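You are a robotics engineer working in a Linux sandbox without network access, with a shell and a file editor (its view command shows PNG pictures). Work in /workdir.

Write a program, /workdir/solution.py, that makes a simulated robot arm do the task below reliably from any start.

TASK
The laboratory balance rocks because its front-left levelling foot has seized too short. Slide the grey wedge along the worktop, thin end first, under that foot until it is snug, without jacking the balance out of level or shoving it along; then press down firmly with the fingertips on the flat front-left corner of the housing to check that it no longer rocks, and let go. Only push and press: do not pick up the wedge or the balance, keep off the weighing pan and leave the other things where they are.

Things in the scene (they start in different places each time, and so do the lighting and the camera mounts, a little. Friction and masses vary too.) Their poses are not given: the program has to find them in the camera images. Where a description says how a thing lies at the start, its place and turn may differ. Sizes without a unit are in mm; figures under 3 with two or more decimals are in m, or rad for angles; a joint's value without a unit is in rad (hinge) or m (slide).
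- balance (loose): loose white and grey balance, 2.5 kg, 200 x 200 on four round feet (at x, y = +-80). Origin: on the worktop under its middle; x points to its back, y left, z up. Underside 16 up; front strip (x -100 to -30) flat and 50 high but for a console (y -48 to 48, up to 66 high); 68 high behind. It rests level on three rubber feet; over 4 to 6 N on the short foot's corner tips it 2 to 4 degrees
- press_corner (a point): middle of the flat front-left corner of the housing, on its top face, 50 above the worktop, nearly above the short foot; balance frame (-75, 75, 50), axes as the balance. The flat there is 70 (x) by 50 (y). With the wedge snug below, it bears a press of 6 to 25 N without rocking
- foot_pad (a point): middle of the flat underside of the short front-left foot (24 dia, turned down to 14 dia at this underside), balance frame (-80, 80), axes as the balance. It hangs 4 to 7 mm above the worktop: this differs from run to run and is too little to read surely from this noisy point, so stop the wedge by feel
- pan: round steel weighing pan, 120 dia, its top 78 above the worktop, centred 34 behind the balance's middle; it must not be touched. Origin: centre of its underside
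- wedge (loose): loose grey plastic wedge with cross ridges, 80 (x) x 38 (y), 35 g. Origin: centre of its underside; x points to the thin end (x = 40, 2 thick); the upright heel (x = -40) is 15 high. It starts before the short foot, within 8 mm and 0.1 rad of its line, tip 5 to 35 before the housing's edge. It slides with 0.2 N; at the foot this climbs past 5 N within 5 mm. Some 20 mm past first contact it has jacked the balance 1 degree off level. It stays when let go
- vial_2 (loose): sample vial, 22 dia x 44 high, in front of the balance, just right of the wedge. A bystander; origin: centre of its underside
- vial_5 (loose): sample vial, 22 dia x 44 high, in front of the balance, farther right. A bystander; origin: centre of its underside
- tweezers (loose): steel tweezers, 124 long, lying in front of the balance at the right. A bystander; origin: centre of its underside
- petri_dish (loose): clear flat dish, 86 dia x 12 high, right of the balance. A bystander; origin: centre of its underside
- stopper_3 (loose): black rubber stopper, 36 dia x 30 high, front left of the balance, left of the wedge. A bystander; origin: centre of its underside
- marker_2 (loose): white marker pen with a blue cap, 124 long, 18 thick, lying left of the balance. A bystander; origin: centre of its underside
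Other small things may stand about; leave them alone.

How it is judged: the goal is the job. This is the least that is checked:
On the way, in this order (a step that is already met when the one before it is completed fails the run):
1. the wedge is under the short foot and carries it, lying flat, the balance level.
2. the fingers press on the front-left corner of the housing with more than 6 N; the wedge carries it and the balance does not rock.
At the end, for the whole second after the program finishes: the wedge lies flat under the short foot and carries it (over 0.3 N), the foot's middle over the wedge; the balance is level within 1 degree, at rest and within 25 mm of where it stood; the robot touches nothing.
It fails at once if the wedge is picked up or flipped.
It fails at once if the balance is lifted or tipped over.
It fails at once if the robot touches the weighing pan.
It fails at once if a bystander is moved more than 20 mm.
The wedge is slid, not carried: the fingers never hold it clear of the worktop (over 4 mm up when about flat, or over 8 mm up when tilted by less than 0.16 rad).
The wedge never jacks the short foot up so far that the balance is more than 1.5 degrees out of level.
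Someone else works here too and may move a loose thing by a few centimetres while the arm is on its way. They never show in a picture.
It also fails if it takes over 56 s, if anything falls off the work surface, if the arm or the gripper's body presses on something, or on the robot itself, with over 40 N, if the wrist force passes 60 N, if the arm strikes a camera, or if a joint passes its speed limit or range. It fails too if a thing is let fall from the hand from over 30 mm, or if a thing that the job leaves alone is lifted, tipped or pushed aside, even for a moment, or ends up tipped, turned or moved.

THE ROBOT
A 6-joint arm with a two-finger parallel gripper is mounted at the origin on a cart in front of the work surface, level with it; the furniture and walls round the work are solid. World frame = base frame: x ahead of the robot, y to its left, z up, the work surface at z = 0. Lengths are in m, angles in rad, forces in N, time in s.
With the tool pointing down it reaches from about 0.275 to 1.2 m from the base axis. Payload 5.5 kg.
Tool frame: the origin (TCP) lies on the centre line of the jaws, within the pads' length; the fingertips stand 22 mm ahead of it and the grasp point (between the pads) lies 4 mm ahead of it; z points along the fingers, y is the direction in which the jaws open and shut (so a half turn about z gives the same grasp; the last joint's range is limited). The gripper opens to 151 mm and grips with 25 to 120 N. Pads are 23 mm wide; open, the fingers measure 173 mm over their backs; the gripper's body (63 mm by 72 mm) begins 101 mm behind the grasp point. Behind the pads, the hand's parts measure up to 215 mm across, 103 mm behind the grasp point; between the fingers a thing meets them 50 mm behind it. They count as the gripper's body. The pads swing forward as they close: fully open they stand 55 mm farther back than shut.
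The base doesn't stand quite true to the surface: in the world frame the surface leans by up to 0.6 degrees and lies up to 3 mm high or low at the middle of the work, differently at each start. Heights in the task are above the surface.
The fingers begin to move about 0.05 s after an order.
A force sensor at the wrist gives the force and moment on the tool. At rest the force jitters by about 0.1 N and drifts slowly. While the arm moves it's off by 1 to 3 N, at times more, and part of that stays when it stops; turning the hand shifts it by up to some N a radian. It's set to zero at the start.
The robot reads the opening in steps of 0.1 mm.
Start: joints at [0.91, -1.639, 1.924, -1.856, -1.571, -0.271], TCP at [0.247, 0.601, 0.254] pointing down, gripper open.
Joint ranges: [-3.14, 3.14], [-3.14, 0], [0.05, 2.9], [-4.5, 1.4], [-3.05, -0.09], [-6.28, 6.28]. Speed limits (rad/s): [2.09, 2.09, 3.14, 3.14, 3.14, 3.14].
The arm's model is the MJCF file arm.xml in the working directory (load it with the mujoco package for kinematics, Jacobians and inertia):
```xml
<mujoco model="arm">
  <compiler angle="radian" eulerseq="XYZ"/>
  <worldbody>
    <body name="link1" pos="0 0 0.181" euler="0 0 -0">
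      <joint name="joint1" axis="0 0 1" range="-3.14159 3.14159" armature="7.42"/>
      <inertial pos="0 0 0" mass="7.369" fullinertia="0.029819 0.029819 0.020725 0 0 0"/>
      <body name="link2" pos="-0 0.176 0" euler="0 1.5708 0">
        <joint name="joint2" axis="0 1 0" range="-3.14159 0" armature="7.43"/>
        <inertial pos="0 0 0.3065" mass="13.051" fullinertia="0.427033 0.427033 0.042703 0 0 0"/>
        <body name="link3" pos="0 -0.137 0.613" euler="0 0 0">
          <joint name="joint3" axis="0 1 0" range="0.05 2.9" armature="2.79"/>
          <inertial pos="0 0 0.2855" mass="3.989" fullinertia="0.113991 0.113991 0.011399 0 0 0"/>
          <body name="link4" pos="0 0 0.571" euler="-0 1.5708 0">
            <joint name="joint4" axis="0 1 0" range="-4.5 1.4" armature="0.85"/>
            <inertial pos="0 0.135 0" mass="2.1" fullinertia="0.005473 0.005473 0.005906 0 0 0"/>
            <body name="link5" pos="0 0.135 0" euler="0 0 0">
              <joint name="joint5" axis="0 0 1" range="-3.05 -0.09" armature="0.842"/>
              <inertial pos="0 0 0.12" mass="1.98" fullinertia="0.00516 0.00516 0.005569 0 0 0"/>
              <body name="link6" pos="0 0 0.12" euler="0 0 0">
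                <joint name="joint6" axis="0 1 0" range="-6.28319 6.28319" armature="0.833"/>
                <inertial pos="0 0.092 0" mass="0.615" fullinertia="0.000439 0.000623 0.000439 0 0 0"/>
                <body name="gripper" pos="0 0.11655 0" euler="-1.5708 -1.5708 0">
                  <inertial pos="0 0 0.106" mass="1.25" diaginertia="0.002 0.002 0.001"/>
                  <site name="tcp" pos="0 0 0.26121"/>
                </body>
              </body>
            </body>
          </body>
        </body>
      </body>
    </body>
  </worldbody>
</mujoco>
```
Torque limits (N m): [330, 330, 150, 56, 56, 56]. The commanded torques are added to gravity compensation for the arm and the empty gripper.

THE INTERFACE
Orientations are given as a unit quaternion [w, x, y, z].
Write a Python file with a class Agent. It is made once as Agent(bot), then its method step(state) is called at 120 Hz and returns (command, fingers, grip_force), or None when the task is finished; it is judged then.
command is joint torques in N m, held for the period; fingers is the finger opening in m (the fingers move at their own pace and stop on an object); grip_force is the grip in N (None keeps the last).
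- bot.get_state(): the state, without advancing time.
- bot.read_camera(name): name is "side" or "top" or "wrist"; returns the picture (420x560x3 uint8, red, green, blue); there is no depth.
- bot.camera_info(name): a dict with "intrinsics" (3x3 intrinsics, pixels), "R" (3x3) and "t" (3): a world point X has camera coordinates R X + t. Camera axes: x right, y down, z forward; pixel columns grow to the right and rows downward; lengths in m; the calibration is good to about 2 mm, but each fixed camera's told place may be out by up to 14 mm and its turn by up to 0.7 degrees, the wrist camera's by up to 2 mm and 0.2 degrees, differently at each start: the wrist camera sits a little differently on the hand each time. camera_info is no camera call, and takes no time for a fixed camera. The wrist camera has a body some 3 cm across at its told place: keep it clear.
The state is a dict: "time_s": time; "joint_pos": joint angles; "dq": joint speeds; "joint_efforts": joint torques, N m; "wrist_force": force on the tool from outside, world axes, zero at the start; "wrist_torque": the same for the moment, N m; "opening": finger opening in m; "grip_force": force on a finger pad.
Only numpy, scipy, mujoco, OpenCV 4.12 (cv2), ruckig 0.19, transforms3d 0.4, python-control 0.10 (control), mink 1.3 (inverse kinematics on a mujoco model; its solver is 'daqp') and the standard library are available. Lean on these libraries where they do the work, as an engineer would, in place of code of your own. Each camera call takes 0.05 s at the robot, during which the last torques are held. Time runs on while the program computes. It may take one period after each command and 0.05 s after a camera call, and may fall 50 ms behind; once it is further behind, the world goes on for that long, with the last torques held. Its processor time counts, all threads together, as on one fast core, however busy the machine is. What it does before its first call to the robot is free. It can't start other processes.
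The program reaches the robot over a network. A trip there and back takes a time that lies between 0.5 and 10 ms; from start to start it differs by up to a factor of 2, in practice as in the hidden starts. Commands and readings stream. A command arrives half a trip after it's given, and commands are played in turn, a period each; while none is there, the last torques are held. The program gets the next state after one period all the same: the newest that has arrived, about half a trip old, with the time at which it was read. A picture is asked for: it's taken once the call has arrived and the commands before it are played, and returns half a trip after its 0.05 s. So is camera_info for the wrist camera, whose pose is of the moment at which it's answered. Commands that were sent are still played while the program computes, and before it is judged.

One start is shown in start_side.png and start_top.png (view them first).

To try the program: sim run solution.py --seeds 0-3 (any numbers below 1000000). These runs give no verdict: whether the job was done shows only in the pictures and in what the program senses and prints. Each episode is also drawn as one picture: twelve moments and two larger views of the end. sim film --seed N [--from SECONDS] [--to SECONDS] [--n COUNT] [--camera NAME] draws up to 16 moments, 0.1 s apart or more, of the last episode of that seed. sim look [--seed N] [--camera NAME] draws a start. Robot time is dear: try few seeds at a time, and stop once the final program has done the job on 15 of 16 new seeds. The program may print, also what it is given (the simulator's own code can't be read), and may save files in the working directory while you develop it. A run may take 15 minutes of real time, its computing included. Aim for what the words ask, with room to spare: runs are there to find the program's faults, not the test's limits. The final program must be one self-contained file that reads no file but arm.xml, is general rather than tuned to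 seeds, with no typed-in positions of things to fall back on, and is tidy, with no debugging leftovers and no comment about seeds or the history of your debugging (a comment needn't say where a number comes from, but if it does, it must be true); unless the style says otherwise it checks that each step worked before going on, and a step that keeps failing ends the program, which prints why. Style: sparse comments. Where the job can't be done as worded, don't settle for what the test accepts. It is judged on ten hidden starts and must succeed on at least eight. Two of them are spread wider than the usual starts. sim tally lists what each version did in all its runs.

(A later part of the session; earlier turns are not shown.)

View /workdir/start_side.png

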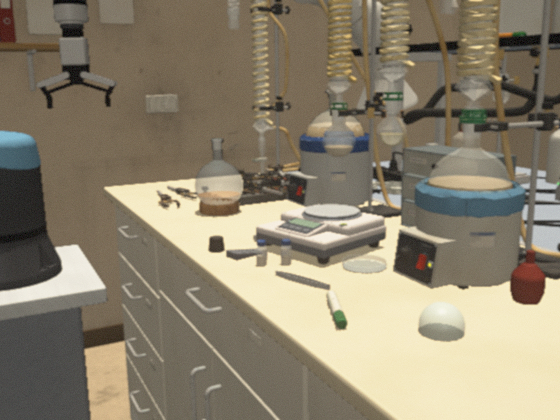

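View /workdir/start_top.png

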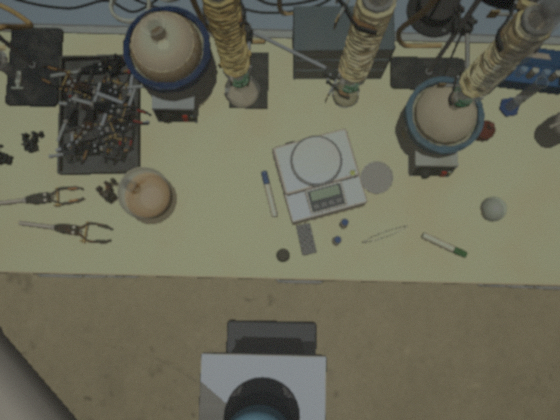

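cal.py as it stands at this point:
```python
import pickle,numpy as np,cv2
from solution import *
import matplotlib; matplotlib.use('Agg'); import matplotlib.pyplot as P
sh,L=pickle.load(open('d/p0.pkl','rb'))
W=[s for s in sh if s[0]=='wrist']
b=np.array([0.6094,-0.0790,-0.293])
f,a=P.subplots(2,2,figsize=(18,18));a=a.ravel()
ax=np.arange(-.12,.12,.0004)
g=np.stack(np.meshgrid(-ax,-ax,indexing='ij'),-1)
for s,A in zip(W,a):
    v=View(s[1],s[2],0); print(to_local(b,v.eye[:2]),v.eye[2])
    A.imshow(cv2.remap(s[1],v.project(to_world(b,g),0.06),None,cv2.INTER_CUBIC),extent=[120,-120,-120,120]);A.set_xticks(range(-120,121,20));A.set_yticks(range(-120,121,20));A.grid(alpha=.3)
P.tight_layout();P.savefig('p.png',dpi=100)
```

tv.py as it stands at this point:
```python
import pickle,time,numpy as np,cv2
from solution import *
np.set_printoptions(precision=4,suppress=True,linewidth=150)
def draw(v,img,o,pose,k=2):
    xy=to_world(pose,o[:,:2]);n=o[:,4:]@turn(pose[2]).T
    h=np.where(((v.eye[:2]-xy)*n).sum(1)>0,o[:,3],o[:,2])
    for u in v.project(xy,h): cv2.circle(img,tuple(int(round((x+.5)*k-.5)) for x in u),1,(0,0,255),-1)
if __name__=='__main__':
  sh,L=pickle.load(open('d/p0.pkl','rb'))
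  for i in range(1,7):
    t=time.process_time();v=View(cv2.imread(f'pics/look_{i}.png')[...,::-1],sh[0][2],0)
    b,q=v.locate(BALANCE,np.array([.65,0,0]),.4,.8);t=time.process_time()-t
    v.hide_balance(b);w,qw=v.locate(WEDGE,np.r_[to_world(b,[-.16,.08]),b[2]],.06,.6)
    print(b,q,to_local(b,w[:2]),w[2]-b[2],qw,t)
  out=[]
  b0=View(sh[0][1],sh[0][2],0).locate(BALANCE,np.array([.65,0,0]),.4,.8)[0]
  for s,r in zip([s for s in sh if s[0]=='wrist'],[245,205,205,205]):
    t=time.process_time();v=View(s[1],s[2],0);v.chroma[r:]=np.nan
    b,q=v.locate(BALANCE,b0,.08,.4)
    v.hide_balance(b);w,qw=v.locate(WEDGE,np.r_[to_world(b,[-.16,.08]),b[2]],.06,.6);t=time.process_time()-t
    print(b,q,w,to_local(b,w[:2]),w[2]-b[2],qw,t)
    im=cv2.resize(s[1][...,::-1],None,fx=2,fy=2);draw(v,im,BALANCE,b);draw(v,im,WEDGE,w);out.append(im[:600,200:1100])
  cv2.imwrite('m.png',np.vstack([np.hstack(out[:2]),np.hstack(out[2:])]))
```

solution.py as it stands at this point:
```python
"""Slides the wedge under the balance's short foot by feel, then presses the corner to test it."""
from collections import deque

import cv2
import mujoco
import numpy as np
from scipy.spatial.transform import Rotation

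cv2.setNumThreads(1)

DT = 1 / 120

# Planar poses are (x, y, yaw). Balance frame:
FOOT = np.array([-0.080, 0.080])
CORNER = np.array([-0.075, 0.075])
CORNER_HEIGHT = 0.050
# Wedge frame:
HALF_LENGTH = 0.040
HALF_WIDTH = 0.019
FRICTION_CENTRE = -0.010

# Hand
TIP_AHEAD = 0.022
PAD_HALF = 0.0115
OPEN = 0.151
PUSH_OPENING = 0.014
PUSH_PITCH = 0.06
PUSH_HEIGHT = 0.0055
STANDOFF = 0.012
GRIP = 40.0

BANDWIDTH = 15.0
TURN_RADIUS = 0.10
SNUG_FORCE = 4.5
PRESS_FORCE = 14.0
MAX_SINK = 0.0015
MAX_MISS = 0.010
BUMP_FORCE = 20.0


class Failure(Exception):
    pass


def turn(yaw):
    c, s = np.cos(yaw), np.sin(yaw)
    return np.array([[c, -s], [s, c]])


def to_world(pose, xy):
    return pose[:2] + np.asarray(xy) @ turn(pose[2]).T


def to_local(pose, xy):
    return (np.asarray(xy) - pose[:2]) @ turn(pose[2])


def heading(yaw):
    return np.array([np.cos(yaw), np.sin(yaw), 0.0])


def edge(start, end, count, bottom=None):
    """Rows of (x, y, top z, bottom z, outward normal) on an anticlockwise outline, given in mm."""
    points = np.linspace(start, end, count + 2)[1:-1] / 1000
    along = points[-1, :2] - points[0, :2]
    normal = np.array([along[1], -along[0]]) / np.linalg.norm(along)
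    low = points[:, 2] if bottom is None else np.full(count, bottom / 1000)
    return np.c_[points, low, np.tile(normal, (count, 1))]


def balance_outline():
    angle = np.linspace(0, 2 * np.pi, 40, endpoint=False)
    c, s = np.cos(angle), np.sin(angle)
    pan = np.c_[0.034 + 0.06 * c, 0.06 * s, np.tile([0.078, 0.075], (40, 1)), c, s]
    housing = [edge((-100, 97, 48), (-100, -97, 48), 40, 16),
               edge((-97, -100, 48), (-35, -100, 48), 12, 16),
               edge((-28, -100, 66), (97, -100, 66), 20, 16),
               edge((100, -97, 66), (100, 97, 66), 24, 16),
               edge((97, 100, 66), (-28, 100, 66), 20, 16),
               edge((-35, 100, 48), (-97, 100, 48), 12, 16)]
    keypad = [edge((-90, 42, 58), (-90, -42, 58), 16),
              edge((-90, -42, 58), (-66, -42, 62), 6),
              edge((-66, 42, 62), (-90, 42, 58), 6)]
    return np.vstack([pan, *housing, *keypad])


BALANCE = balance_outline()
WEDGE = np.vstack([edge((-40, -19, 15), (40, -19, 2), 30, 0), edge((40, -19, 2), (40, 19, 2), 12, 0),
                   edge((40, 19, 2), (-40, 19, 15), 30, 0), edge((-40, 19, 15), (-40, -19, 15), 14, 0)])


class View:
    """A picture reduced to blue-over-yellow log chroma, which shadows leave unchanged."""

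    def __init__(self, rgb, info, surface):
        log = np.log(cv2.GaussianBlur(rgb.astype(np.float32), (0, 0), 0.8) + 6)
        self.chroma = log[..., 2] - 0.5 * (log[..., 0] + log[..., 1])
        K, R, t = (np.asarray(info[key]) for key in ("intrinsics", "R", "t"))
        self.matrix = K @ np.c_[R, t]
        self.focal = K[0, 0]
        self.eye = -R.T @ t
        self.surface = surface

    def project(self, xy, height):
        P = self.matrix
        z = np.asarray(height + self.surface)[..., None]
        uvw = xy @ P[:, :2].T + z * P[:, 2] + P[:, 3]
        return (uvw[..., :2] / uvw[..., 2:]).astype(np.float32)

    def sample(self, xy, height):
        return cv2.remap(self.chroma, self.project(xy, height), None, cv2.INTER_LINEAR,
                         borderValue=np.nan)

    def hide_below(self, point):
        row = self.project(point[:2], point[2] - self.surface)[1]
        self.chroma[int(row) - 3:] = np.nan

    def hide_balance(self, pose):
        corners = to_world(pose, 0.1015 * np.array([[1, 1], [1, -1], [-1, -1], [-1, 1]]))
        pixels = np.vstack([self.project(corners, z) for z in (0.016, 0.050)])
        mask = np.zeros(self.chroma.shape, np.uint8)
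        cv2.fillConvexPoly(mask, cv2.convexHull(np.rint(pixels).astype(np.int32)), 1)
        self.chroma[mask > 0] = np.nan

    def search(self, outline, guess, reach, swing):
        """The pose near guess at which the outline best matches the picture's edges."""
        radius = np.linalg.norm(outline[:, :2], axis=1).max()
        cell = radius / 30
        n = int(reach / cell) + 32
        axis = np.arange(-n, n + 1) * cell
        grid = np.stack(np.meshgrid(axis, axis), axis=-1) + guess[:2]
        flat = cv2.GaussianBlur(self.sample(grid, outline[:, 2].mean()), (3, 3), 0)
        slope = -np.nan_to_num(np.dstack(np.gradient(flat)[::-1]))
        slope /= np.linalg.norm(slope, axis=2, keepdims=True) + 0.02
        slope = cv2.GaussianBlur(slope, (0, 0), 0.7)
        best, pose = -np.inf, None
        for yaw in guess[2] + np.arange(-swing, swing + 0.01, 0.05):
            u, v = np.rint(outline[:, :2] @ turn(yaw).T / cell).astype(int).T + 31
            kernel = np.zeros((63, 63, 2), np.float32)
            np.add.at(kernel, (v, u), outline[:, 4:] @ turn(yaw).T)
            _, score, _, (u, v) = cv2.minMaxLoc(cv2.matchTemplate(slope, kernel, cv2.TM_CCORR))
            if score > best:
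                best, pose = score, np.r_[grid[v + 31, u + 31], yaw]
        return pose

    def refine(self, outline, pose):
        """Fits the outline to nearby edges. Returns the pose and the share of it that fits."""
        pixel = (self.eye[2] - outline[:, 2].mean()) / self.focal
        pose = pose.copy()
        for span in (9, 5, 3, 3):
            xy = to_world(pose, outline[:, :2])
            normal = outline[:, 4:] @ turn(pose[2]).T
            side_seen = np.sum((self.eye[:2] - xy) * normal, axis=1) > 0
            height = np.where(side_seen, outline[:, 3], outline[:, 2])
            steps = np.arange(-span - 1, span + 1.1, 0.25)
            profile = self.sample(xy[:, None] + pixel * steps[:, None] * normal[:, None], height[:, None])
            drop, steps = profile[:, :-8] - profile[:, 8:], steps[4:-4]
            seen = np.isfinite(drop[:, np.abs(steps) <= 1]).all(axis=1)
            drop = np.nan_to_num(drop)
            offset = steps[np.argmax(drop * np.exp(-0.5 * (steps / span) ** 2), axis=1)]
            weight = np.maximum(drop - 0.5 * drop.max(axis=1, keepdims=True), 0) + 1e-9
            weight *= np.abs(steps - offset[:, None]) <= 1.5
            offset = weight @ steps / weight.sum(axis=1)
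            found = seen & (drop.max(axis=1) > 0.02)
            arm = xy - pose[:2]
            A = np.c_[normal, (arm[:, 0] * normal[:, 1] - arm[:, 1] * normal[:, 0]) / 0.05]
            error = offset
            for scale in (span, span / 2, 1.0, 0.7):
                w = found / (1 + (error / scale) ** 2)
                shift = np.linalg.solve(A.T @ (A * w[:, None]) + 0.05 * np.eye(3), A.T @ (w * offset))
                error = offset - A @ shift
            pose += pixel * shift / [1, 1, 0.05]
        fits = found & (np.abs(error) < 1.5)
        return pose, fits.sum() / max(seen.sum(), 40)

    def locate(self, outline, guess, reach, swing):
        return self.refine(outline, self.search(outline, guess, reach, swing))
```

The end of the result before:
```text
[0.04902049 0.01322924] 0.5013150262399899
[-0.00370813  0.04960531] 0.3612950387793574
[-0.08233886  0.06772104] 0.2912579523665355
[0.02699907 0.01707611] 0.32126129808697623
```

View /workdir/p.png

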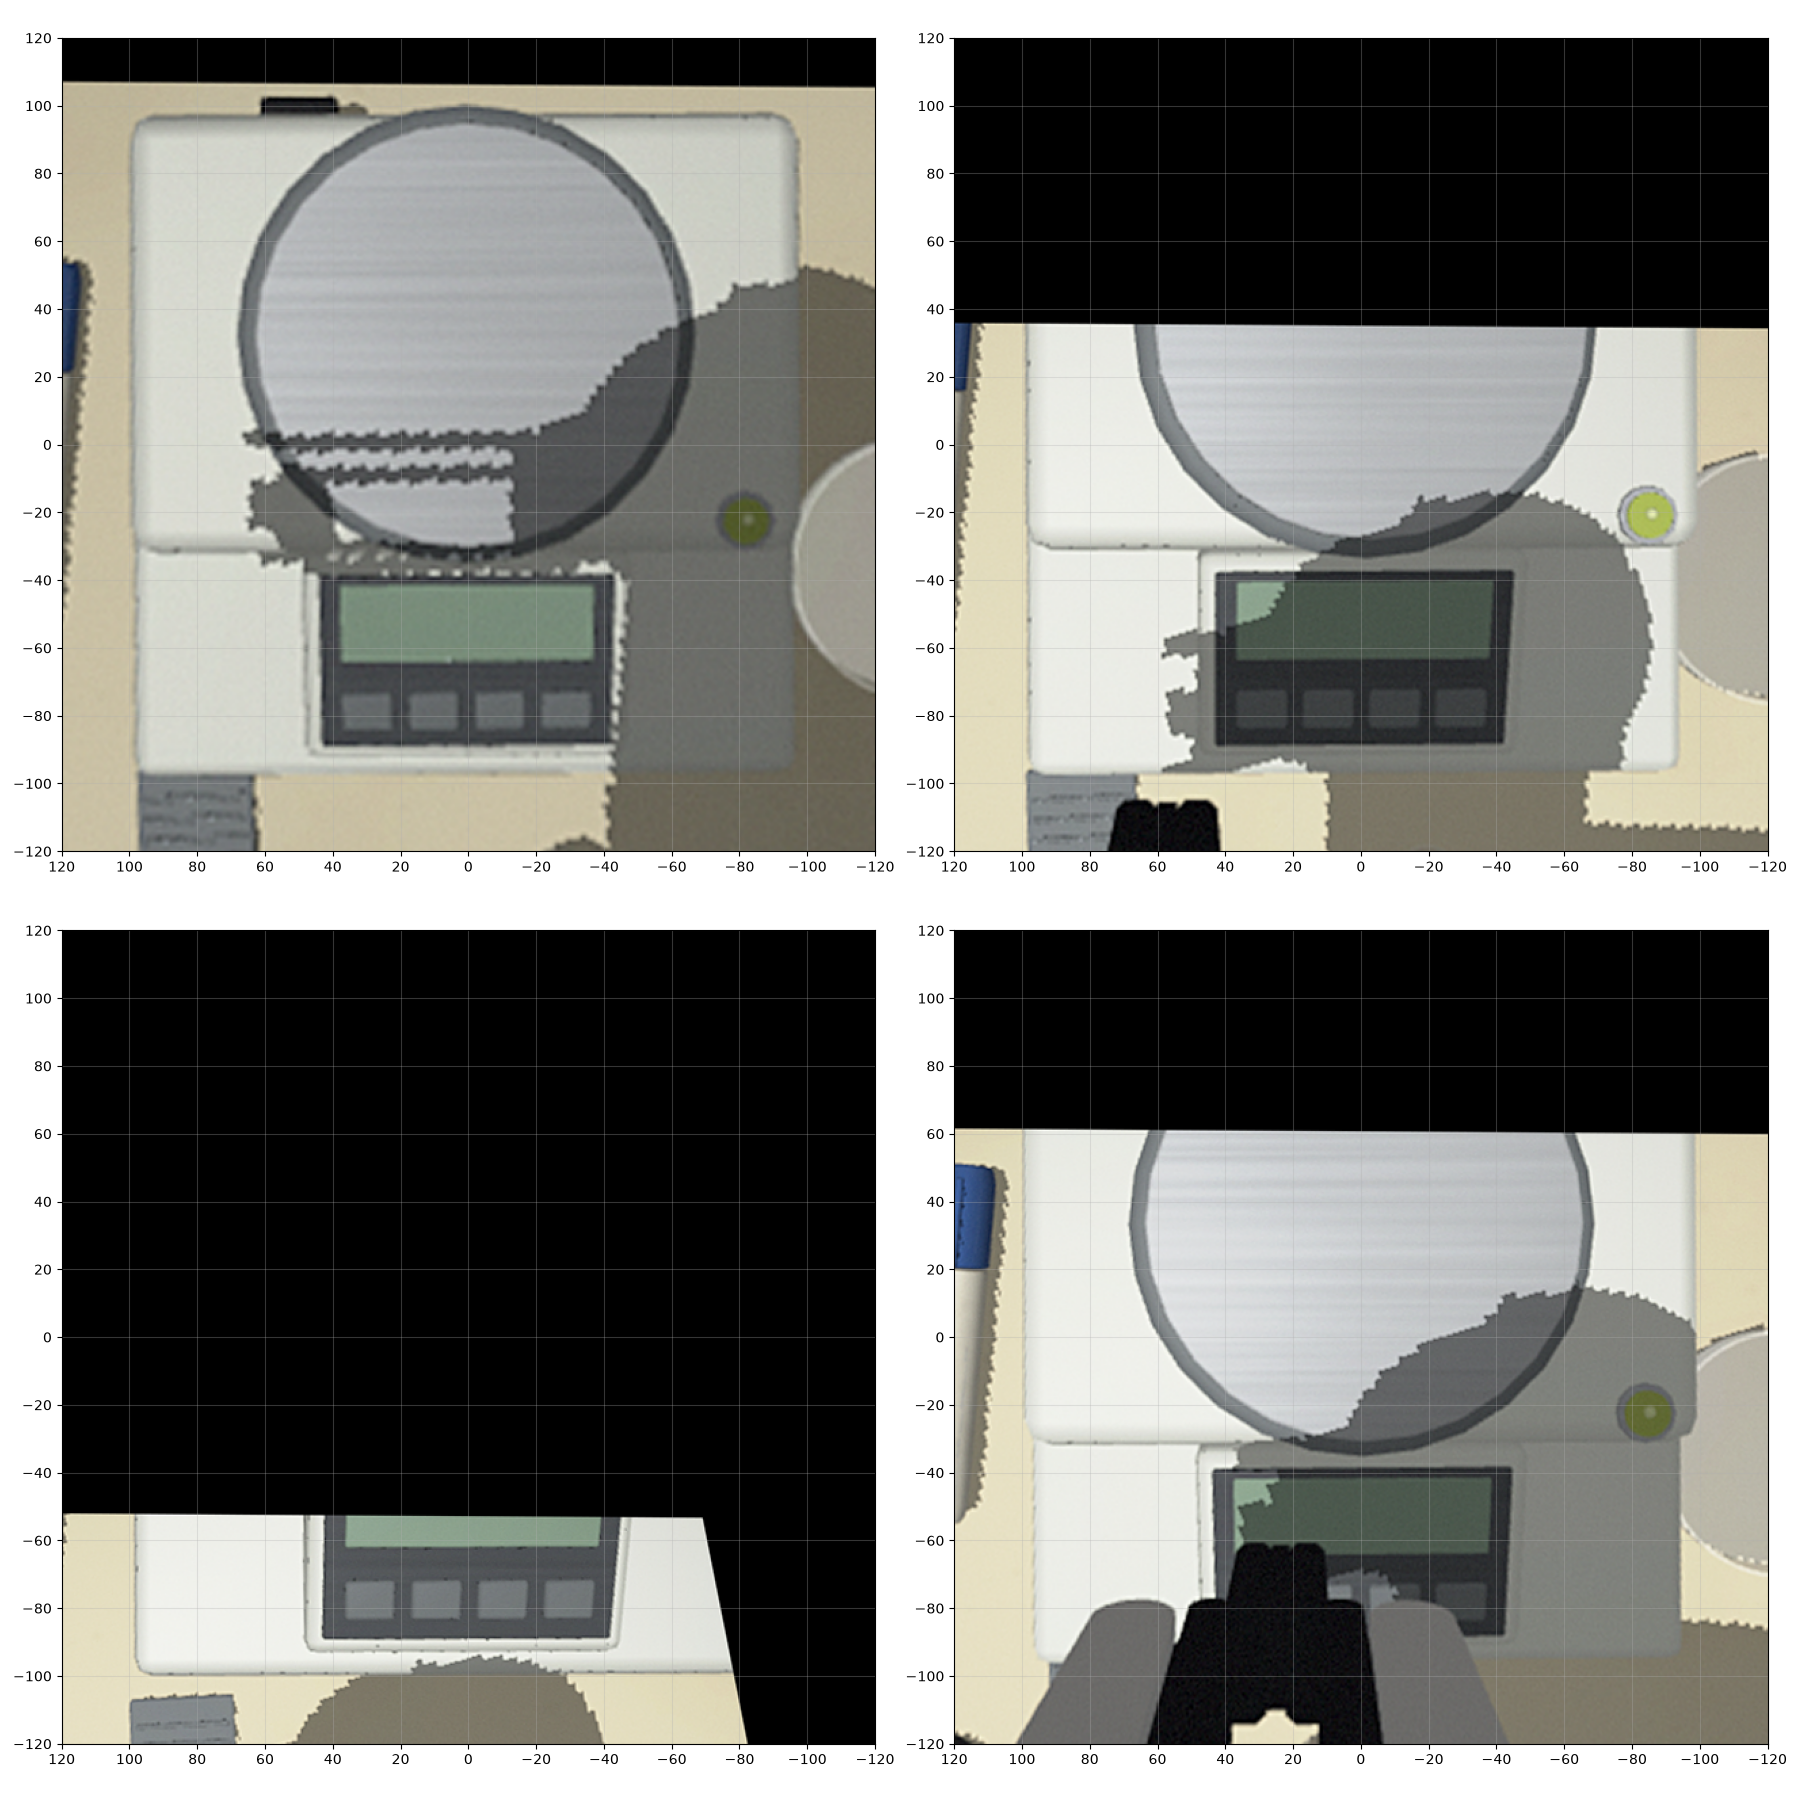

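```bash
cd /workdir; cat > cal.py <<'E'
import pickle,numpy as np,cv2
from solution import *
from scipy.optimize import least_squares
sh,L=pickle.load(open('d/p0.pkl','rb'))
W=[s for s in sh if s[0]=='wrist']
V=[]
for s,r in zip(W,[245,205,205,205]):
    v=View(s[1],s[2],0); v.dark=-cv2.GaussianBlur(s[1].astype('f4'),(0,0),.6).mean(2)/400; v.dark=-np.log(-v.dark*400+6); v.dark[r:]=np.nan; v.chroma[r:]=np.nan; V.append(v)
p0=dict(x=609.4,y=-79,yaw=-293,zs=0,px0=-89,px1=-38,pw=43,pz0=58,pz1=66,lx0=-63.5,lx1=-41,lw=37,rr=65,rz=70,pr=60,fx=-99.5,fw=99,fz=47,bw=97,bz=64,bx=97)
def circ(r,z,sg):
    a=np.linspace(0,2*np.pi,80,endpoint=False);c,s=np.cos(a),np.sin(a)
    return np.c_[.034+r/1e3*c,r/1e3*s,np.full((80,2),z/1e3),sg*c,sg*s]
def model(p):
    globals().update(p)
    Z=lambda x:pz0+(pz1-pz0)*(x-px0)/(px1-px0)
    def rect(a,b,w,sg):
        c=[(a,w,Z(a)),(a,-w,Z(a)),(b,-w,Z(b)),(b,w,Z(b))]
        e=np.vstack([edge(c[i],c[(i+1)%4],15) for i in range(4)]);e[:,4:]*=sg;return e
    d=np.vstack([rect(px0,px1,pw,1),rect(lx0,lx1,lw,-1),circ(rr,rz,1),circ(pr,78,-1)])
    h=np.vstack([edge((fx,90,fz),(fx,-90,fz),40),edge((-92,-fw,fz),(-38,-fw,fz),12),edge((-25,-bw,bz),(90,-bw,bz),20),edge((bx,-90,bz),(bx,-35,bz),10),edge((bx,65,bz),(bx,90,bz),6),edge((90,bw,bz),(-25,bw,bz),20),edge((-38,fw,fz),(-92,fw,fz),12)])
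    o=np.vstack([d,h]);pose=np.array([x,y,yaw])/1e3
    return to_world(pose,o[:,:2]),o[:,2]+zs/1e3,o[:,4:]@turn(pose[2]).T,np.arange(len(o))<len(d)
p=dict(p0)
for it in range(4):
    xy,z,n,dk=model(p);obs=[]
    for v in V:
        u=v.project(xy,z);nn=v.project(xy+.001*n,z)-u;nn/=np.linalg.norm(nn,axis=1)[:,None]
        st=np.arange(-4,4.1,.25);m=(u[:,None]+st[:,None]*nn[:,None]).astype('f4')
        pr_=np.where(dk[:,None],cv2.remap(v.dark,m,None,cv2.INTER_LINEAR,borderValue=np.nan),cv2.remap(v.chroma,m,None,cv2.INTER_LINEAR,borderValue=np.nan))
        dr=pr_[:,:-6]-pr_[:,6:];ok=np.isfinite(dr).all(1);dr=np.nan_to_num(dr);ok&=dr.max(1)>.04
        w=np.maximum(dr-.6*dr.max(1)[:,None],0)+1e-9;off=w@st[3:-3]/w.sum(1)
        obs.append((ok,u+off[:,None]*nn,nn))
    def res(a):
        xy,z,n,_=model(dict(zip(p0,a)));r=[]
        for v,(ok,u,nn) in zip(V,obs):
            X=np.c_[xy,z,np.ones(len(z))]@v.matrix.T;r.append((((X[:,:2]/X[:,2:])-u)*nn).sum(1)[ok])
        return np.r_[np.concatenate(r),.02*(a-np.array(list(p0.values())))]
    s=least_squares(res,list(p.values()),loss='cauchy',f_scale=.4);p=dict(zip(p0,s.x))
    print({k:round(float(v),1) for k,v in p.items()},np.median(abs(s.fun)))
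E
python cal.py
```

```text
{'x': 609.1, 'y': -78.1, 'yaw': -289.5, 'zs': 4.5, 'px0': -88.3, 'px1': -35.5, 'pw': 42.6, 'pz0': 53.6, 'pz1': 65.4, 'lx0': -61.8, 'lx1': -38.4, 'lw': 36.6, 'rr': 65.2, 'rz': 67.6, 'pr': 59.0, 'fx': -99.6, 'fw': 99.6, 'fz': 44.3, 'bw': 97.5, 'bz': 59.9, 'bx': 97.6} 0.19767505809318592
{'x': 609.1, 'y': -78.1, 'yaw': -289.6, 'zs': 4.4, 'px0': -88.3, 'px1': -35.4, 'pw': 42.6, 'pz0': 54.0, 'pz1': 66.4, 'lx0': -61.6, 'lx1': -38.2, 'lw': 36.7, 'rr': 65.3, 'rz': 67.6, 'pr': 59.0, 'fx': -99.6, 'fw': 99.6, 'fz': 44.5, 'bw': 97.5, 'bz': 60.0, 'bx': 97.6} 0.2109487747420573
{'x': 609.1, 'y': -78.1, 'yaw': -289.6, 'zs': 4.4, 'px0': -88.3, 'px1': -35.4, 'pw': 42.6, 'pz0': 54.0, 'pz1': 66.5, 'lx0': -61.6, 'lx1': -38.2, 'lw': 36.7, 'rr': 65.3, 'rz': 67.6, 'pr': 59.0, 'fx': -99.6, 'fw': 99.6, 'fz': 44.5, 'bw': 97.5, 'bz': 59.9, 'bx': 97.6} 0.21464795745813448
{'x': 609.1, 'y': -78.1, 'yaw': -289.6, 'zs': 4.4, 'px0': -88.3, 'px1': -35.3, 'pw': 42.6, 'pz0': 54.0, 'pz1': 66.5, 'lx0': -61.6, 'lx1': -38.2, 'lw': 36.7, 'rr': 65.3, 'rz': 67.6, 'pr': 59.0, 'fx': -99.5, 'fw': 99.6, 'fz': 44.5, 'bw': 97.5, 'bz': 59.9, 'bx': 97.6} 0.21216613479335406
```

```bash
cd /workdir; cat > solution.py <<'E'
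"""Slides the wedge under the balance's short foot by feel, then presses the corner to test it."""
from collections import deque

import cv2
import mujoco
import numpy as np
from scipy.spatial.transform import Rotation

cv2.setNumThreads(1)

DT = 1 / 120

# Things have planar poses (x, y, yaw); these points are in their own frames.
FOOT = np.array([-0.080, 0.080])
CORNER = np.array([-0.075, 0.075])
CORNER_HEIGHT = 0.050
WEDGE_START = np.array([-0.160, 0.080])
HALF_LENGTH = 0.040
FRICTION_CENTRE = -0.010

# The hand's pose is (x, y, z, yaw, pitch) of the shut fingertips.
TIP_AHEAD = 0.022
PAD_HALF = 0.0115
OPEN = 0.151
OPEN_SETBACK = 0.055
PUSH_OPENING = 0.014
PUSH_PITCH = 0.06
PUSH_HEIGHT = 0.0055
STANDOFF = 0.012
CLEAR_HEIGHT = 0.10
GRIP = 40.0
BANDWIDTH = 15.0

TURN_RADIUS = 0.10
STEER_END = 0.044
DEEPEST = 0.002
MAX_MISS = 0.011
MAX_SINK = 0.0015
TOUCH_FORCE = 2.0
SNUG_FORCE = 4.5
PRESS_FORCE = 14.0
BUMP_FORCE = 12.0
MIN_FIT = 0.5

BLUE, DARK = 0, 1
EDGE_CONTRAST = np.array([0.012, 0.06])


class Failure(Exception):
    pass


def turn(yaw):
    c, s = np.cos(yaw), np.sin(yaw)
    return np.array([[c, -s], [s, c]])


def to_world(pose, xy):
    return pose[:2] + np.asarray(xy) @ turn(pose[2]).T


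def to_local(pose, xy):
    return (np.asarray(xy) - pose[:2]) @ turn(pose[2])


def hand_rotation(yaw, pitch):
    return Rotation.from_euler("ZYX", [yaw, -pitch, np.pi]).as_matrix()


def edges(corners, channel, bottom=None, inside=1, spacing=4):
    """Samples an anticlockwise path given in mm.

    Each row is (x, y, top z, bottom z, normal x, normal y, channel), and the channel's
    value falls along the normal.
    """
    rows = []
    for start, end in zip(np.array(corners[:-1], float), np.array(corners[1:], float)):
        dx, dy = (end - start)[:2]
        length = np.hypot(dx, dy)
        for x, y, z in np.linspace(start, end, 2 * int(length / spacing) + 1)[1::2] / 1000:
            low = z if bottom is None else bottom / 1000
            rows.append([x, y, z, low, inside * dy / length, -inside * dx / length, channel])
    return np.array(rows)


def sloped_box(x0, z0, x1, z1, half):
    return [(x0, half, z0), (x0, -half, z0), (x1, -half, z1), (x1, half, z1), (x0, half, z0)]


def pan_circle(radius, z):
    return [(34 + radius * np.cos(a), radius * np.sin(a), z) for a in np.linspace(0, 2 * np.pi, 61)]


BALANCE = np.vstack([
    edges([(-35, 99.6, 45), (-99.6, 99.6, 45), (-99.6, -99.6, 45), (-35, -99.6, 45)], BLUE),
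    edges([(-25, -97.5, 60), (97.5, -97.5, 60), (97.5, 97.5, 60), (-25, 97.5, 60)], BLUE, spacing=8),
    edges(sloped_box(-88.3, 54, -35.3, 66.5, 42.6), DARK),  # console panel
    edges(sloped_box(-61.6, 60.3, -38.2, 65.8, 36.7), DARK, inside=-1),  # display
    edges(pan_circle(65.3, 68), DARK),
    edges(pan_circle(59, 78), DARK, inside=-1)])
WEDGE = edges(sloped_box(-40, 15, 40, 2, 19), BLUE, bottom=0, spacing=2)


class View:
    """A picture as two log channels: blue over yellow, which shadows hardly change, and darkness."""

    def __init__(self, rgb, info, surface):
        log = np.log(cv2.GaussianBlur(rgb.astype(np.float32), (0, 0), 0.8) + 6)
        self.image = cv2.transform(log, np.array([[-0.5, -0.5, 1], [-1 / 3] * 3]))
        K, R, t = (np.asarray(info[key]) for key in ("intrinsics", "R", "t"))
        self.matrix = K @ np.c_[R, t]
        self.focal = K[0, 0]
        self.eye = -R.T @ t - [0, 0, surface]
        self.surface = surface

    def project(self, xy, height):
        P = self.matrix
        z = np.asarray(height + self.surface)[..., None]
        uvw = xy @ P[:, :2].T + z * P[:, 2] + P[:, 3]
        return (uvw[..., :2] / uvw[..., 2:]).astype(np.float32)

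    def sample(self, xy, height):
        return cv2.remap(self.image, self.project(xy, height), None, cv2.INTER_LINEAR,
                         borderValue=(np.nan, np.nan))

    def hide_below(self, point):
        row = self.project(point[:2], point[2] - self.surface)[1]
        self.image[int(row) - 5:] = np.nan

    def hide_balance(self, pose):
        corners = to_world(pose, 0.1015 * np.array([[1, 1], [1, -1], [-1, -1], [-1, 1]]))
        pixels = np.vstack([self.project(corners, z) for z in (0.016, 0.048)])
        mask = np.zeros(self.image.shape[:2], np.uint8)
        cv2.fillConvexPoly(mask, cv2.convexHull(np.rint(pixels).astype(np.int32)), 1)
        self.image[mask > 0] = np.nan

    def silhouette(self, outline, pose):
        xy = to_world(pose, outline[:, :2])
        normal = outline[:, 4:6] @ turn(pose[2]).T
        side_seen = np.sum((self.eye[:2] - xy) * normal, axis=1) > 0
        return xy, np.where(side_seen, outline[:, 3], outline[:, 2]), normal

    def search(self, outline, guess, reach, swing):
        """The pose near guess at which the outline best matches the picture's edges."""
        half = 36
        cell = np.linalg.norm(outline[:, :2], axis=1).max() / 32
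        plane = outline[:, 2].mean()
        axis = cell * np.arange(-half - int(reach / cell), half + int(reach / cell) + 1)
        grid = np.stack(np.meshgrid(axis, axis), axis=-1) + guess[:2]
        slopes = []
        for flat, contrast in zip(cv2.split(self.sample(grid, plane)), EDGE_CONTRAST):
            slope = -np.nan_to_num(np.dstack(np.gradient(flat)[::-1]))
            slopes.append(slope / (np.linalg.norm(slope, axis=2, keepdims=True) + float(contrast)))
        slopes = cv2.GaussianBlur(np.dstack(slopes), (0, 0), 0.6)
        best, pose = -np.inf, None
        for yaw in guess[2] + np.arange(-swing, swing + 0.01, 0.05):
            xy, height, normal = self.silhouette(outline, np.r_[guess[:2], yaw])
            xy += (xy - self.eye[:2]) * ((height - plane) / (self.eye[2] - height))[:, None]
            u, v = np.clip(np.rint((xy - guess[:2]) / cell).astype(int).T, -half, half) + half
            kernel = np.zeros((2 * half + 1, 2 * half + 1, 2, 2), np.float32)
            np.add.at(kernel, (v, u, outline[:, 6].astype(int)), normal)
            scores = cv2.matchTemplate(slopes, kernel.reshape(*kernel.shape[:2], 4), cv2.TM_CCORR)
            _, score, _, (u, v) = cv2.minMaxLoc(scores)
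            if score > best:
                best, pose = score, np.r_[grid[v + half, u + half], yaw]
        return pose

    def refine(self, outline, pose):
        """Fits the outline to nearby edges. Returns the pose and the share of it that fits."""
        pixel = (self.eye[2] - outline[:, 2].mean()) / self.focal
        channel = outline[:, 6].astype(int)
        lever = 0.05
        pose = pose.copy()
        for span in (8, 5, 3, 3):
            xy, height, normal = self.silhouette(outline, pose)
            steps = np.arange(-span - 1, span + 1.1, 0.25)
            profile = self.sample(xy[:, None] + pixel * steps[:, None] * normal[:, None], height[:, None])
            profile = profile[np.arange(len(xy)), :, channel]
            drop, steps = profile[:, :-8] - profile[:, 8:], steps[4:-4]
            seen = np.isfinite(drop[:, np.abs(steps) <= 1]).all(axis=1)
            drop = np.nan_to_num(drop)
            offset = steps[np.argmax(drop * np.exp(-0.5 * (steps / span) ** 2), axis=1)]
            drop *= np.abs(steps - offset[:, None]) <= 1.5
            weight = np.maximum(drop - 0.5 * drop.max(axis=1, keepdims=True), 0) + 1e-9
            offset = weight @ steps / weight.sum(axis=1)
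            found = seen & (drop.max(axis=1) > EDGE_CONTRAST[channel])
            arm = xy - pose[:2]
            A = np.c_[normal, (arm[:, 0] * normal[:, 1] - arm[:, 1] * normal[:, 0]) / lever]
            error = offset
            for scale in (span, span / 2, 1.0, 0.7):
                w = found / (1 + (error / scale) ** 2)
                shift = np.linalg.solve(A.T @ (A * w[:, None]) + 0.05 * np.eye(3), A.T @ (w * offset))
                error = offset - A @ shift
            pose += pixel * shift / [1, 1, lever]
        fits = found & (np.abs(error) < 1.5)
        return pose, fits.sum() / max(seen.sum(), 40)

    def locate(self, name, outline, guess, reach, swing):
        pose, fit = self.refine(outline, self.search(outline, guess, reach, swing))
        if fit < MIN_FIT:
            raise Failure(f"cannot make out the {name}")
        return pose


class Arm:
    """Computed-torque tracking of a hand pose. The motions are generators, one yield a period."""

    def __init__(self):
        self.model = mujoco.MjModel.from_xml_path("arm.xml")
        self.model.opt.gravity[:] = 0
        self.data = mujoco.MjData(self.model)
        self.forces = deque(maxlen=30)
        self.integral = np.zeros(6)
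        self.push = np.zeros(3)
        self.opening = OPEN
        self.coasting = False
        self.q = None

    def sense(self, state):
        self.state = state
        self.forces.append(np.array(state["wrist_force"]))
        if self.q is None:
            self.hold_here()

    def force(self, samples=4):
        return np.mean(list(self.forces)[-samples:], axis=0)

    def kinematics(self, q):
        self.data.qpos[:] = q
        mujoco.mj_kinematics(self.model, self.data)
        mujoco.mj_comPos(self.model, self.data)
        R = self.data.site_xmat[0].reshape(3, 3).copy()
        tip = self.data.site_xpos[0] + TIP_AHEAD * R[:, 2]
        J = np.zeros((6, 6))
        mujoco.mj_jac(self.model, self.data, J[:3], J[3:], tip, self.model.site_bodyid[0])
        return tip, R, J

    def tip(self):
        return self.kinematics(self.state["joint_pos"])[0]

    def hold_here(self):
        self.q = np.array(self.state["joint_pos"])
        self.dq, self.ddq = np.zeros(6), np.zeros(6)
        tip, R, _ = self.kinematics(self.q)
        self.pose = np.r_[tip, np.arctan2(R[1, 0], R[0, 0]), np.arcsin(R[2, 0])]
        self.q = self.solve(self.pose)

    def solve(self, pose):
        q, target = self.q.copy(), hand_rotation(*pose[3:])
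        for _ in range(3):
            tip, R, J = self.kinematics(q)
            q += np.linalg.solve(J, np.r_[pose[:3] - tip, Rotation.from_matrix(target @ R.T).as_rotvec()])
        return q

    def track(self, pose):
        q = self.solve(pose)
        dq = (q - self.q) / DT
        self.ddq = np.clip((dq - self.dq) / DT, -6, 6)
        self.pose, self.q, self.dq = np.array(pose), q, dq

    def torque(self):
        if self.coasting:
            return np.zeros(6)
        q, dq = np.array(self.state["joint_pos"]), np.array(self.state["dq"])
        J = self.kinematics(q)[2]
        self.data.qvel[:] = self.dq
        mujoco.mj_forward(self.model, self.data)
        spring = BANDWIDTH ** 2 * (self.q - q)
        if not self.push.any():
            self.integral += 3 * spring * DT
        acceleration = self.ddq + spring + self.integral + 1.5 * BANDWIDTH * (self.dq - dq)
        torque = np.zeros(6)
        mujoco.mj_mulM(self.model, self.data, torque, acceleration)
        return torque + self.data.qfrc_bias + J[:3].T @ self.push

    def wait(self, seconds):
        for _ in range(round(seconds / DT)):
            self.track(self.pose)
            yield

    def follow(self, path, seconds):
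        """Runs through evenly spaced poses with a minimum-jerk timing."""
        path = np.asarray(path)
        knots = np.linspace(0, 1, len(path))
        rest = self.force(30)
        for s in np.linspace(0, 1, round(seconds / DT) + 1)[1:]:
            s = s ** 3 * (10 - 15 * s + 6 * s * s)
            self.track([np.interp(s, knots, column) for column in path.T])
            yield
            if np.linalg.norm(self.force() - rest) > BUMP_FORCE:
                self.hold_here()
                raise Failure("the hand met something on its way")

    def move(self, pose):
        distance = np.linalg.norm(pose[:3] - self.pose[:3])
        angle = np.abs(pose[3:] - self.pose[3:]).max()
        yield from self.follow([self.pose, pose], 0.4 + max(2.8 * distance ** 0.7, 1.8 * angle))

    def shift(self, offset):
        yield from self.move(self.pose + np.r_[offset, 0, 0])

    def creep(self, direction, distance, speed, limit):
        """Goes straight until the force against the hand reaches limit. Returns whether it did."""
        yield from self.wait(0.3)
        rest, start, integral = self.force(24), self.pose.copy(), self.integral.copy()
        travelled = pace = 0.0
        while travelled < distance:
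            pace = min(speed, pace + 0.06 * DT)
            travelled += pace * DT
            self.track(start + travelled * np.r_[direction, 0, 0])
            yield
            if (rest - self.force()) @ direction > limit:
                self.hold_here()
                self.integral = integral
                return True
        return False


class Agent:
    def __init__(self, bot):
        self.bot = bot
        self.arm = Arm()
        self.surface = 0.0
        self.balance = self.wedge = None
        self.script = self.run()

    def step(self, state):
        self.arm.sense(state)
        try:
            next(self.script)
        except StopIteration:
            return None
        return self.arm.torque(), self.arm.opening, GRIP

    def run(self):
        for _ in range(3):
            try:
                yield from self.survey()
                yield from self.land_behind_wedge()
                yield from self.steer_wedge()
                yield from self.seat_wedge()
                yield from self.press_corner()
                print("done: the wedge is snug and the balance does not rock")
                return
            except Failure as why:
                print(f"attempt failed: {why}")
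                reason = why
                yield from self.rise()
        print(f"giving up: {reason}")

    def picture(self, camera):
        arm = self.arm
        yield from arm.wait(0.3)
        # The last torque is held while the picture is taken and studied, so it must be nil.
        arm.coasting = True
        yield
        arm.coasting = False
        view = View(self.bot.read_camera(camera), self.bot.camera_info(camera), self.surface)
        if camera == "wrist":
            tip, R, _ = arm.kinematics(arm.state["joint_pos"])
            setback = OPEN_SETBACK * (arm.state["opening"] / OPEN) ** 3
            view.hide_below(tip + R @ [PAD_HALF, 0, -setback])
        return view

    def over_balance(self, xy, height, pitch=0.0):
        return np.r_[to_world(self.balance, xy), self.surface + height, self.balance[2], pitch]

    def behind(self, wedge, gap, height=PUSH_HEIGHT):
        xy = to_world(wedge, [-HALF_LENGTH - PAD_HALF - gap, 0])
        return np.r_[xy, self.surface + height, wedge[2], PUSH_PITCH]

    def foot_from(self, wedge):
        return to_local(wedge, to_world(self.balance, FOOT))

    def rise(self):
        self.arm.push = np.zeros(3)
        yield from self.arm.wait(0.3)
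        yield from self.arm.shift([0, 0, max(0.0, self.surface + CLEAR_HEIGHT - self.arm.pose[2])])

    def survey(self):
        """Finds the balance from ever closer, and then the wedge."""
        arm = self.arm
        arm.opening = OPEN
        if self.balance is None:
            view = yield from self.picture("top")
            middle = view.eye[:2] + view.eye[2] * view.matrix[2, :2] / -view.matrix[2, 2]
            self.balance = view.locate("balance", BALANCE, np.r_[middle, 0], 0.35, 0.8)
        yield from arm.move(self.over_balance([-0.12, 0.03], 0.24, pitch=0.3))
        view = yield from self.picture("wrist")
        self.balance = view.locate("balance", BALANCE, self.balance, 0.10, 0.4)
        yield from arm.move(self.over_balance([-0.165, 0.08], 0.18))
        self.wedge = np.r_[to_world(self.balance, WEDGE_START), self.balance[2]]
        yield from self.look(0.07, 0.7)

    def look(self, reach, swing):
        view = yield from self.picture("wrist")
        self.balance = view.locate("balance", BALANCE, self.balance, 0.05, 0.2)
        view.hide_balance(self.balance)
        self.wedge = view.locate("wedge", WEDGE, self.wedge, reach, swing)

    def land_behind_wedge(self):
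        """Feels for the worktop behind the heel and stops just above it."""
        arm = self.arm
        arm.opening = PUSH_OPENING
        yield from arm.move(self.behind(self.wedge, STANDOFF, 0.07))
        yield from arm.move(self.behind(self.wedge, STANDOFF, 0.018))
        if (yield from arm.creep(np.array([0, 0, -1]), 0.026, 0.010, TOUCH_FORCE)):
            if arm.pose[2] > 0.009:
                raise Failure("the fingers came down on something behind the wedge")
            self.surface = arm.pose[2]
        yield from arm.move(self.behind(self.wedge, STANDOFF))

    def steer_wedge(self):
        """Pushes the wedge along an arc until it points at the foot and is nearly there."""
        wedge, stride = self.wedge.copy(), 0.001
        path = [self.behind(wedge, gap) for gap in np.arange(STANDOFF, 0, -stride)]
        while self.foot_from(wedge)[0] > STEER_END:
            ahead, aside = self.foot_from(wedge) - [FRICTION_CENTRE, 0]
            centre = to_world(wedge, [FRICTION_CENTRE + stride, 0])
            wedge[2] += np.clip(np.arctan2(aside, ahead) / 0.008, -1 / TURN_RADIUS, 1 / TURN_RADIUS) * stride
            wedge[:2] = centre - turn(wedge[2]) @ [FRICTION_CENTRE, 0]
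            path.append(self.behind(wedge, 0))
        yield from self.arm.follow(path, 0.6 + len(path) * stride / 0.025)
        yield from self.arm.move(self.behind(wedge, STANDOFF))
        self.wedge = wedge
        yield from self.look(0.02, 0.3)
        if abs(self.foot_from(self.wedge)[1]) > MAX_MISS:
            raise Failure("the wedge does not point at the foot")

    def seat_wedge(self):
        arm = self.arm
        yield from arm.move(self.behind(self.wedge, 0.004))
        forward = np.r_[turn(self.wedge[2])[:, 0], 0]
        travel = 0.004 + self.foot_from(self.wedge)[0] + DEEPEST
        snug = yield from arm.creep(forward, travel, 0.006, SNUG_FORCE)
        self.wedge[:2] += forward[:2] * (to_local(self.wedge, arm.pose[:2])[0] + PAD_HALF + HALF_LENGTH)
        yield from arm.move(self.behind(self.wedge, STANDOFF))
        if not snug:
            raise Failure("the wedge never met the foot")
        yield from self.look(0.015, 0.2)
        ahead, aside = self.foot_from(self.wedge)
        if ahead > HALF_LENGTH or abs(aside) > 0.015:
            raise Failure("the wedge stuck, but not under the foot")

    def press_corner(self):
        """Presses on the corner and checks that it does not sink."""
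        arm = self.arm
        arm.opening = 0.0
        yield from arm.shift([0, 0, self.surface + 0.075 - arm.pose[2]])
        yield from arm.move(self.over_balance(CORNER, 0.075))
        yield from arm.move(self.over_balance(CORNER, CORNER_HEIGHT + 0.007))
        yield from arm.wait(0.3)
        rest = arm.force(24)
        if not (yield from arm.creep(np.array([0, 0, -1]), 0.018, 0.006, TOUCH_FORCE)):
            raise Failure("the fingers did not find the corner")
        start = arm.pose[2]
        for share in np.linspace(0.15, 1, 80):
            arm.push = np.array([0, 0, -share * PRESS_FORCE])
            yield from arm.wait(DT)
        yield from arm.wait(1.2)
        force, sink = (arm.force(30) - rest)[2], start - arm.tip()[2]
        for share in np.linspace(1, 0, 50):
            arm.push = np.array([0, 0, -share * PRESS_FORCE])
            yield from arm.wait(DT)
        print(f"pressed with {force:.1f} N; the corner sank {1000 * sink:.1f} mm")
        if sink > MAX_SINK or force < 0.6 * PRESS_FORCE:
            raise Failure("the balance still rocks")
        yield from self.rise()
E
cat > hook.py <<'E'

import pickle as _pk, time as _t, glob as _g, hashlib as _h
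np.set_printoptions(precision=4,suppress=True,linewidth=150)
_A=Agent; _loc=View.locate
class _Bot:
    def __init__(s,b): s.b=b; s.shots=[]
    def read_camera(s,c):
        s.im=s.b.read_camera(c); return s.im
    def camera_info(s,c):
        i=s.b.camera_info(c); a=s.a
        s.shots.append(dict(c=c,im=s.im,info=i,st=a.arm.state,surface=a.surface,fits=[])); return i
class Agent(_A):
    def __init__(s,bot):
        b=_Bot(bot); b.a=s; super().__init__(b); s.log=[]
        def loc(v,name,o,g,r,sw):
            t=_t.process_time(); p,f=v.refine(o,v.search(o,g,r,sw)); t=_t.process_time()-t
            b.shots[-1]['fits'].append((name,g.copy(),r,sw,p.copy(),f)); b.shots[-1]['nan']=int(np.isnan(v.image[:,0,0]).argmax())
            x=''
            if name=='wedge': x=f'inbal {to_local(s.balance,p[:2])*1e3} {p[2]-s.balance[2]:.3f} foot {s.foot_from(p)*1e3}'
            print(f"{s.arm.state['time_s']:.1f} {name} {p} d {to_local(g,p[:2]).round(4)*1e3} {p[2]-g[2]:.3f} fit {f:.2f} cpu {t:.2f} surf {s.surface*1e3:.1f} {x}")
            if f<MIN_FIT: raise Failure('cannot make out the '+name)
            return p
        View.locate=loc
    def step(s,st):
        r=super().step(st)
        s.log.append(np.r_[st['time_s'],st['wrist_force'],s.arm.tip(),s.arm.pose,st['opening']])
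        if r is None or (st['time_s']>54 and len(s.log)%60==0):
            n='d/r_%s.pkl'%_h.md5(s.bot.shots[0]['info']['t'].tobytes()).hexdigest()[:6]
            _pk.dump((s.bot.shots,np.array(s.log)),open(n,'wb')); print(n)
        return r
E
cat > tv.py <<'E'
import pickle,time,numpy as np,cv2
from solution import *
np.set_printoptions(precision=4,suppress=True,linewidth=150)
def draw(v,img,o,pose,k=2):
    xy,h,n=v.silhouette(o,pose)
    for u in v.project(xy,h): cv2.circle(img,tuple(int(round((x+.5)*k-.5)) for x in u),1,(0,0,255),-1)
if __name__=='__main__':
  sh,L=pickle.load(open('d/p0.pkl','rb'))
  for i in list(range(1,7))+list(range(9,21)):
    t=time.process_time();v=View(cv2.imread(f'pics/look_{i}.png')[...,::-1],sh[0][2],0)
    mid=v.eye[:2] + v.eye[2] * v.matrix[2, :2] / -v.matrix[2, 2]
    b,q=v.refine(BALANCE,v.search(BALANCE,np.r_[mid,0],.35,.8));t=time.process_time()-t
    v.hide_balance(b);w,qw=v.refine(WEDGE,v.search(WEDGE,np.r_[to_world(b,[-.16,.08]),b[2]],.06,.6))
    print(b,round(q,2),to_local(b,w[:2]),round(w[2]-b[2],2),round(qw,2),round(t,2))
  b0=np.array([.62,-.06,-.2])
  for s,r in zip([s for s in sh if s[0]=='wrist'],[245,205,205,205]):
    t=time.process_time();v=View(s[1],s[2],0.004);v.image[r:]=np.nan
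    print(v.refine(BALANCE,v.search(BALANCE,b0,.08,.4)))
E
python tv.py
```

```text
[ 0.6169 -0.0792 -0.2994] 0.94 [-0.1506  0.0872] 0.05 1.0 0.35
[ 0.6774 -0.0145  0.2803] 0.83 [-0.1655  0.0793] -0.02 1.0 0.34
[ 0.6421 -0.0513 -0.22  ] 0.91 [-0.1548  0.0824] -0.08 1.0 0.32
[ 0.6385 -0.0086  0.0608] 0.95 [-0.1695  0.0782] -0.07 1.0 0.32
[ 0.6572 -0.0855 -0.2283] 0.94 [-0.1568  0.0789] -0.07 1.0 0.32
[ 0.5895  0.057  -0.1165] 0.92 [-0.1736  0.0783] -0.11 0.8 0.33
[ 0.6884  0.0631 -0.1008] 0.94 [-0.1403  0.0813] -0.02 0.99 0.33
[ 0.6117  0.0125 -0.1567] 0.9 [-0.1669  0.0882] 0.07 1.0 0.45
[0.6198 0.0309 0.1943] 0.86 [-0.147   0.0785] -0.02 0.99 0.36
[ 0.6254 -0.1531  0.155 ] 0.95 [-0.1512  0.0856] 0.08 1.0 0.35
[ 0.6063 -0.1313 -0.1881] 0.88 [-0.1568  0.0731] 0.07 1.0 0.34
[ 0.5839 -0.0803 -0.2983] 0.95 [-0.1725  0.0868] -0.07 1.0 0.34
[ 0.6118 -0.0463 -0.2261] 0.94 [-0.1623  0.0748] -0.07 1.0 0.35
[ 0.6062  0.0345 -0.1284] 0.91 [-0.1719  0.0867] -0.1 1.0 0.36
[0.6255 0.0136 0.2394] 0.93 [-0.1568  0.0816] 0.04 1.0 0.36
[ 0.6651 -0.0675 -0.2657] 0.92 [-0.1577  0.0747] -0.03 0.96 0.34
[ 0.6474 -0.1487 -0.0909] 0.95 [-0.153   0.0715] 0.07 0.99 0.35
[ 0.6559 -0.0484 -0.0635] 0.87 [-0.1688  0.0794] 0.03 1.0 0.36
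(array([ 0.609 , -0.0777, -0.2891]), np.float64(0.9512195121951219))
(array([ 0.6091, -0.0781, -0.2886]), np.float64(0.9553903345724907))
(array([ 0.6091, -0.0781, -0.2889]), np.float64(0.9830508474576272))
(array([ 0.6091, -0.0782, -0.2899]), np.float64(0.9940119760479041))
```

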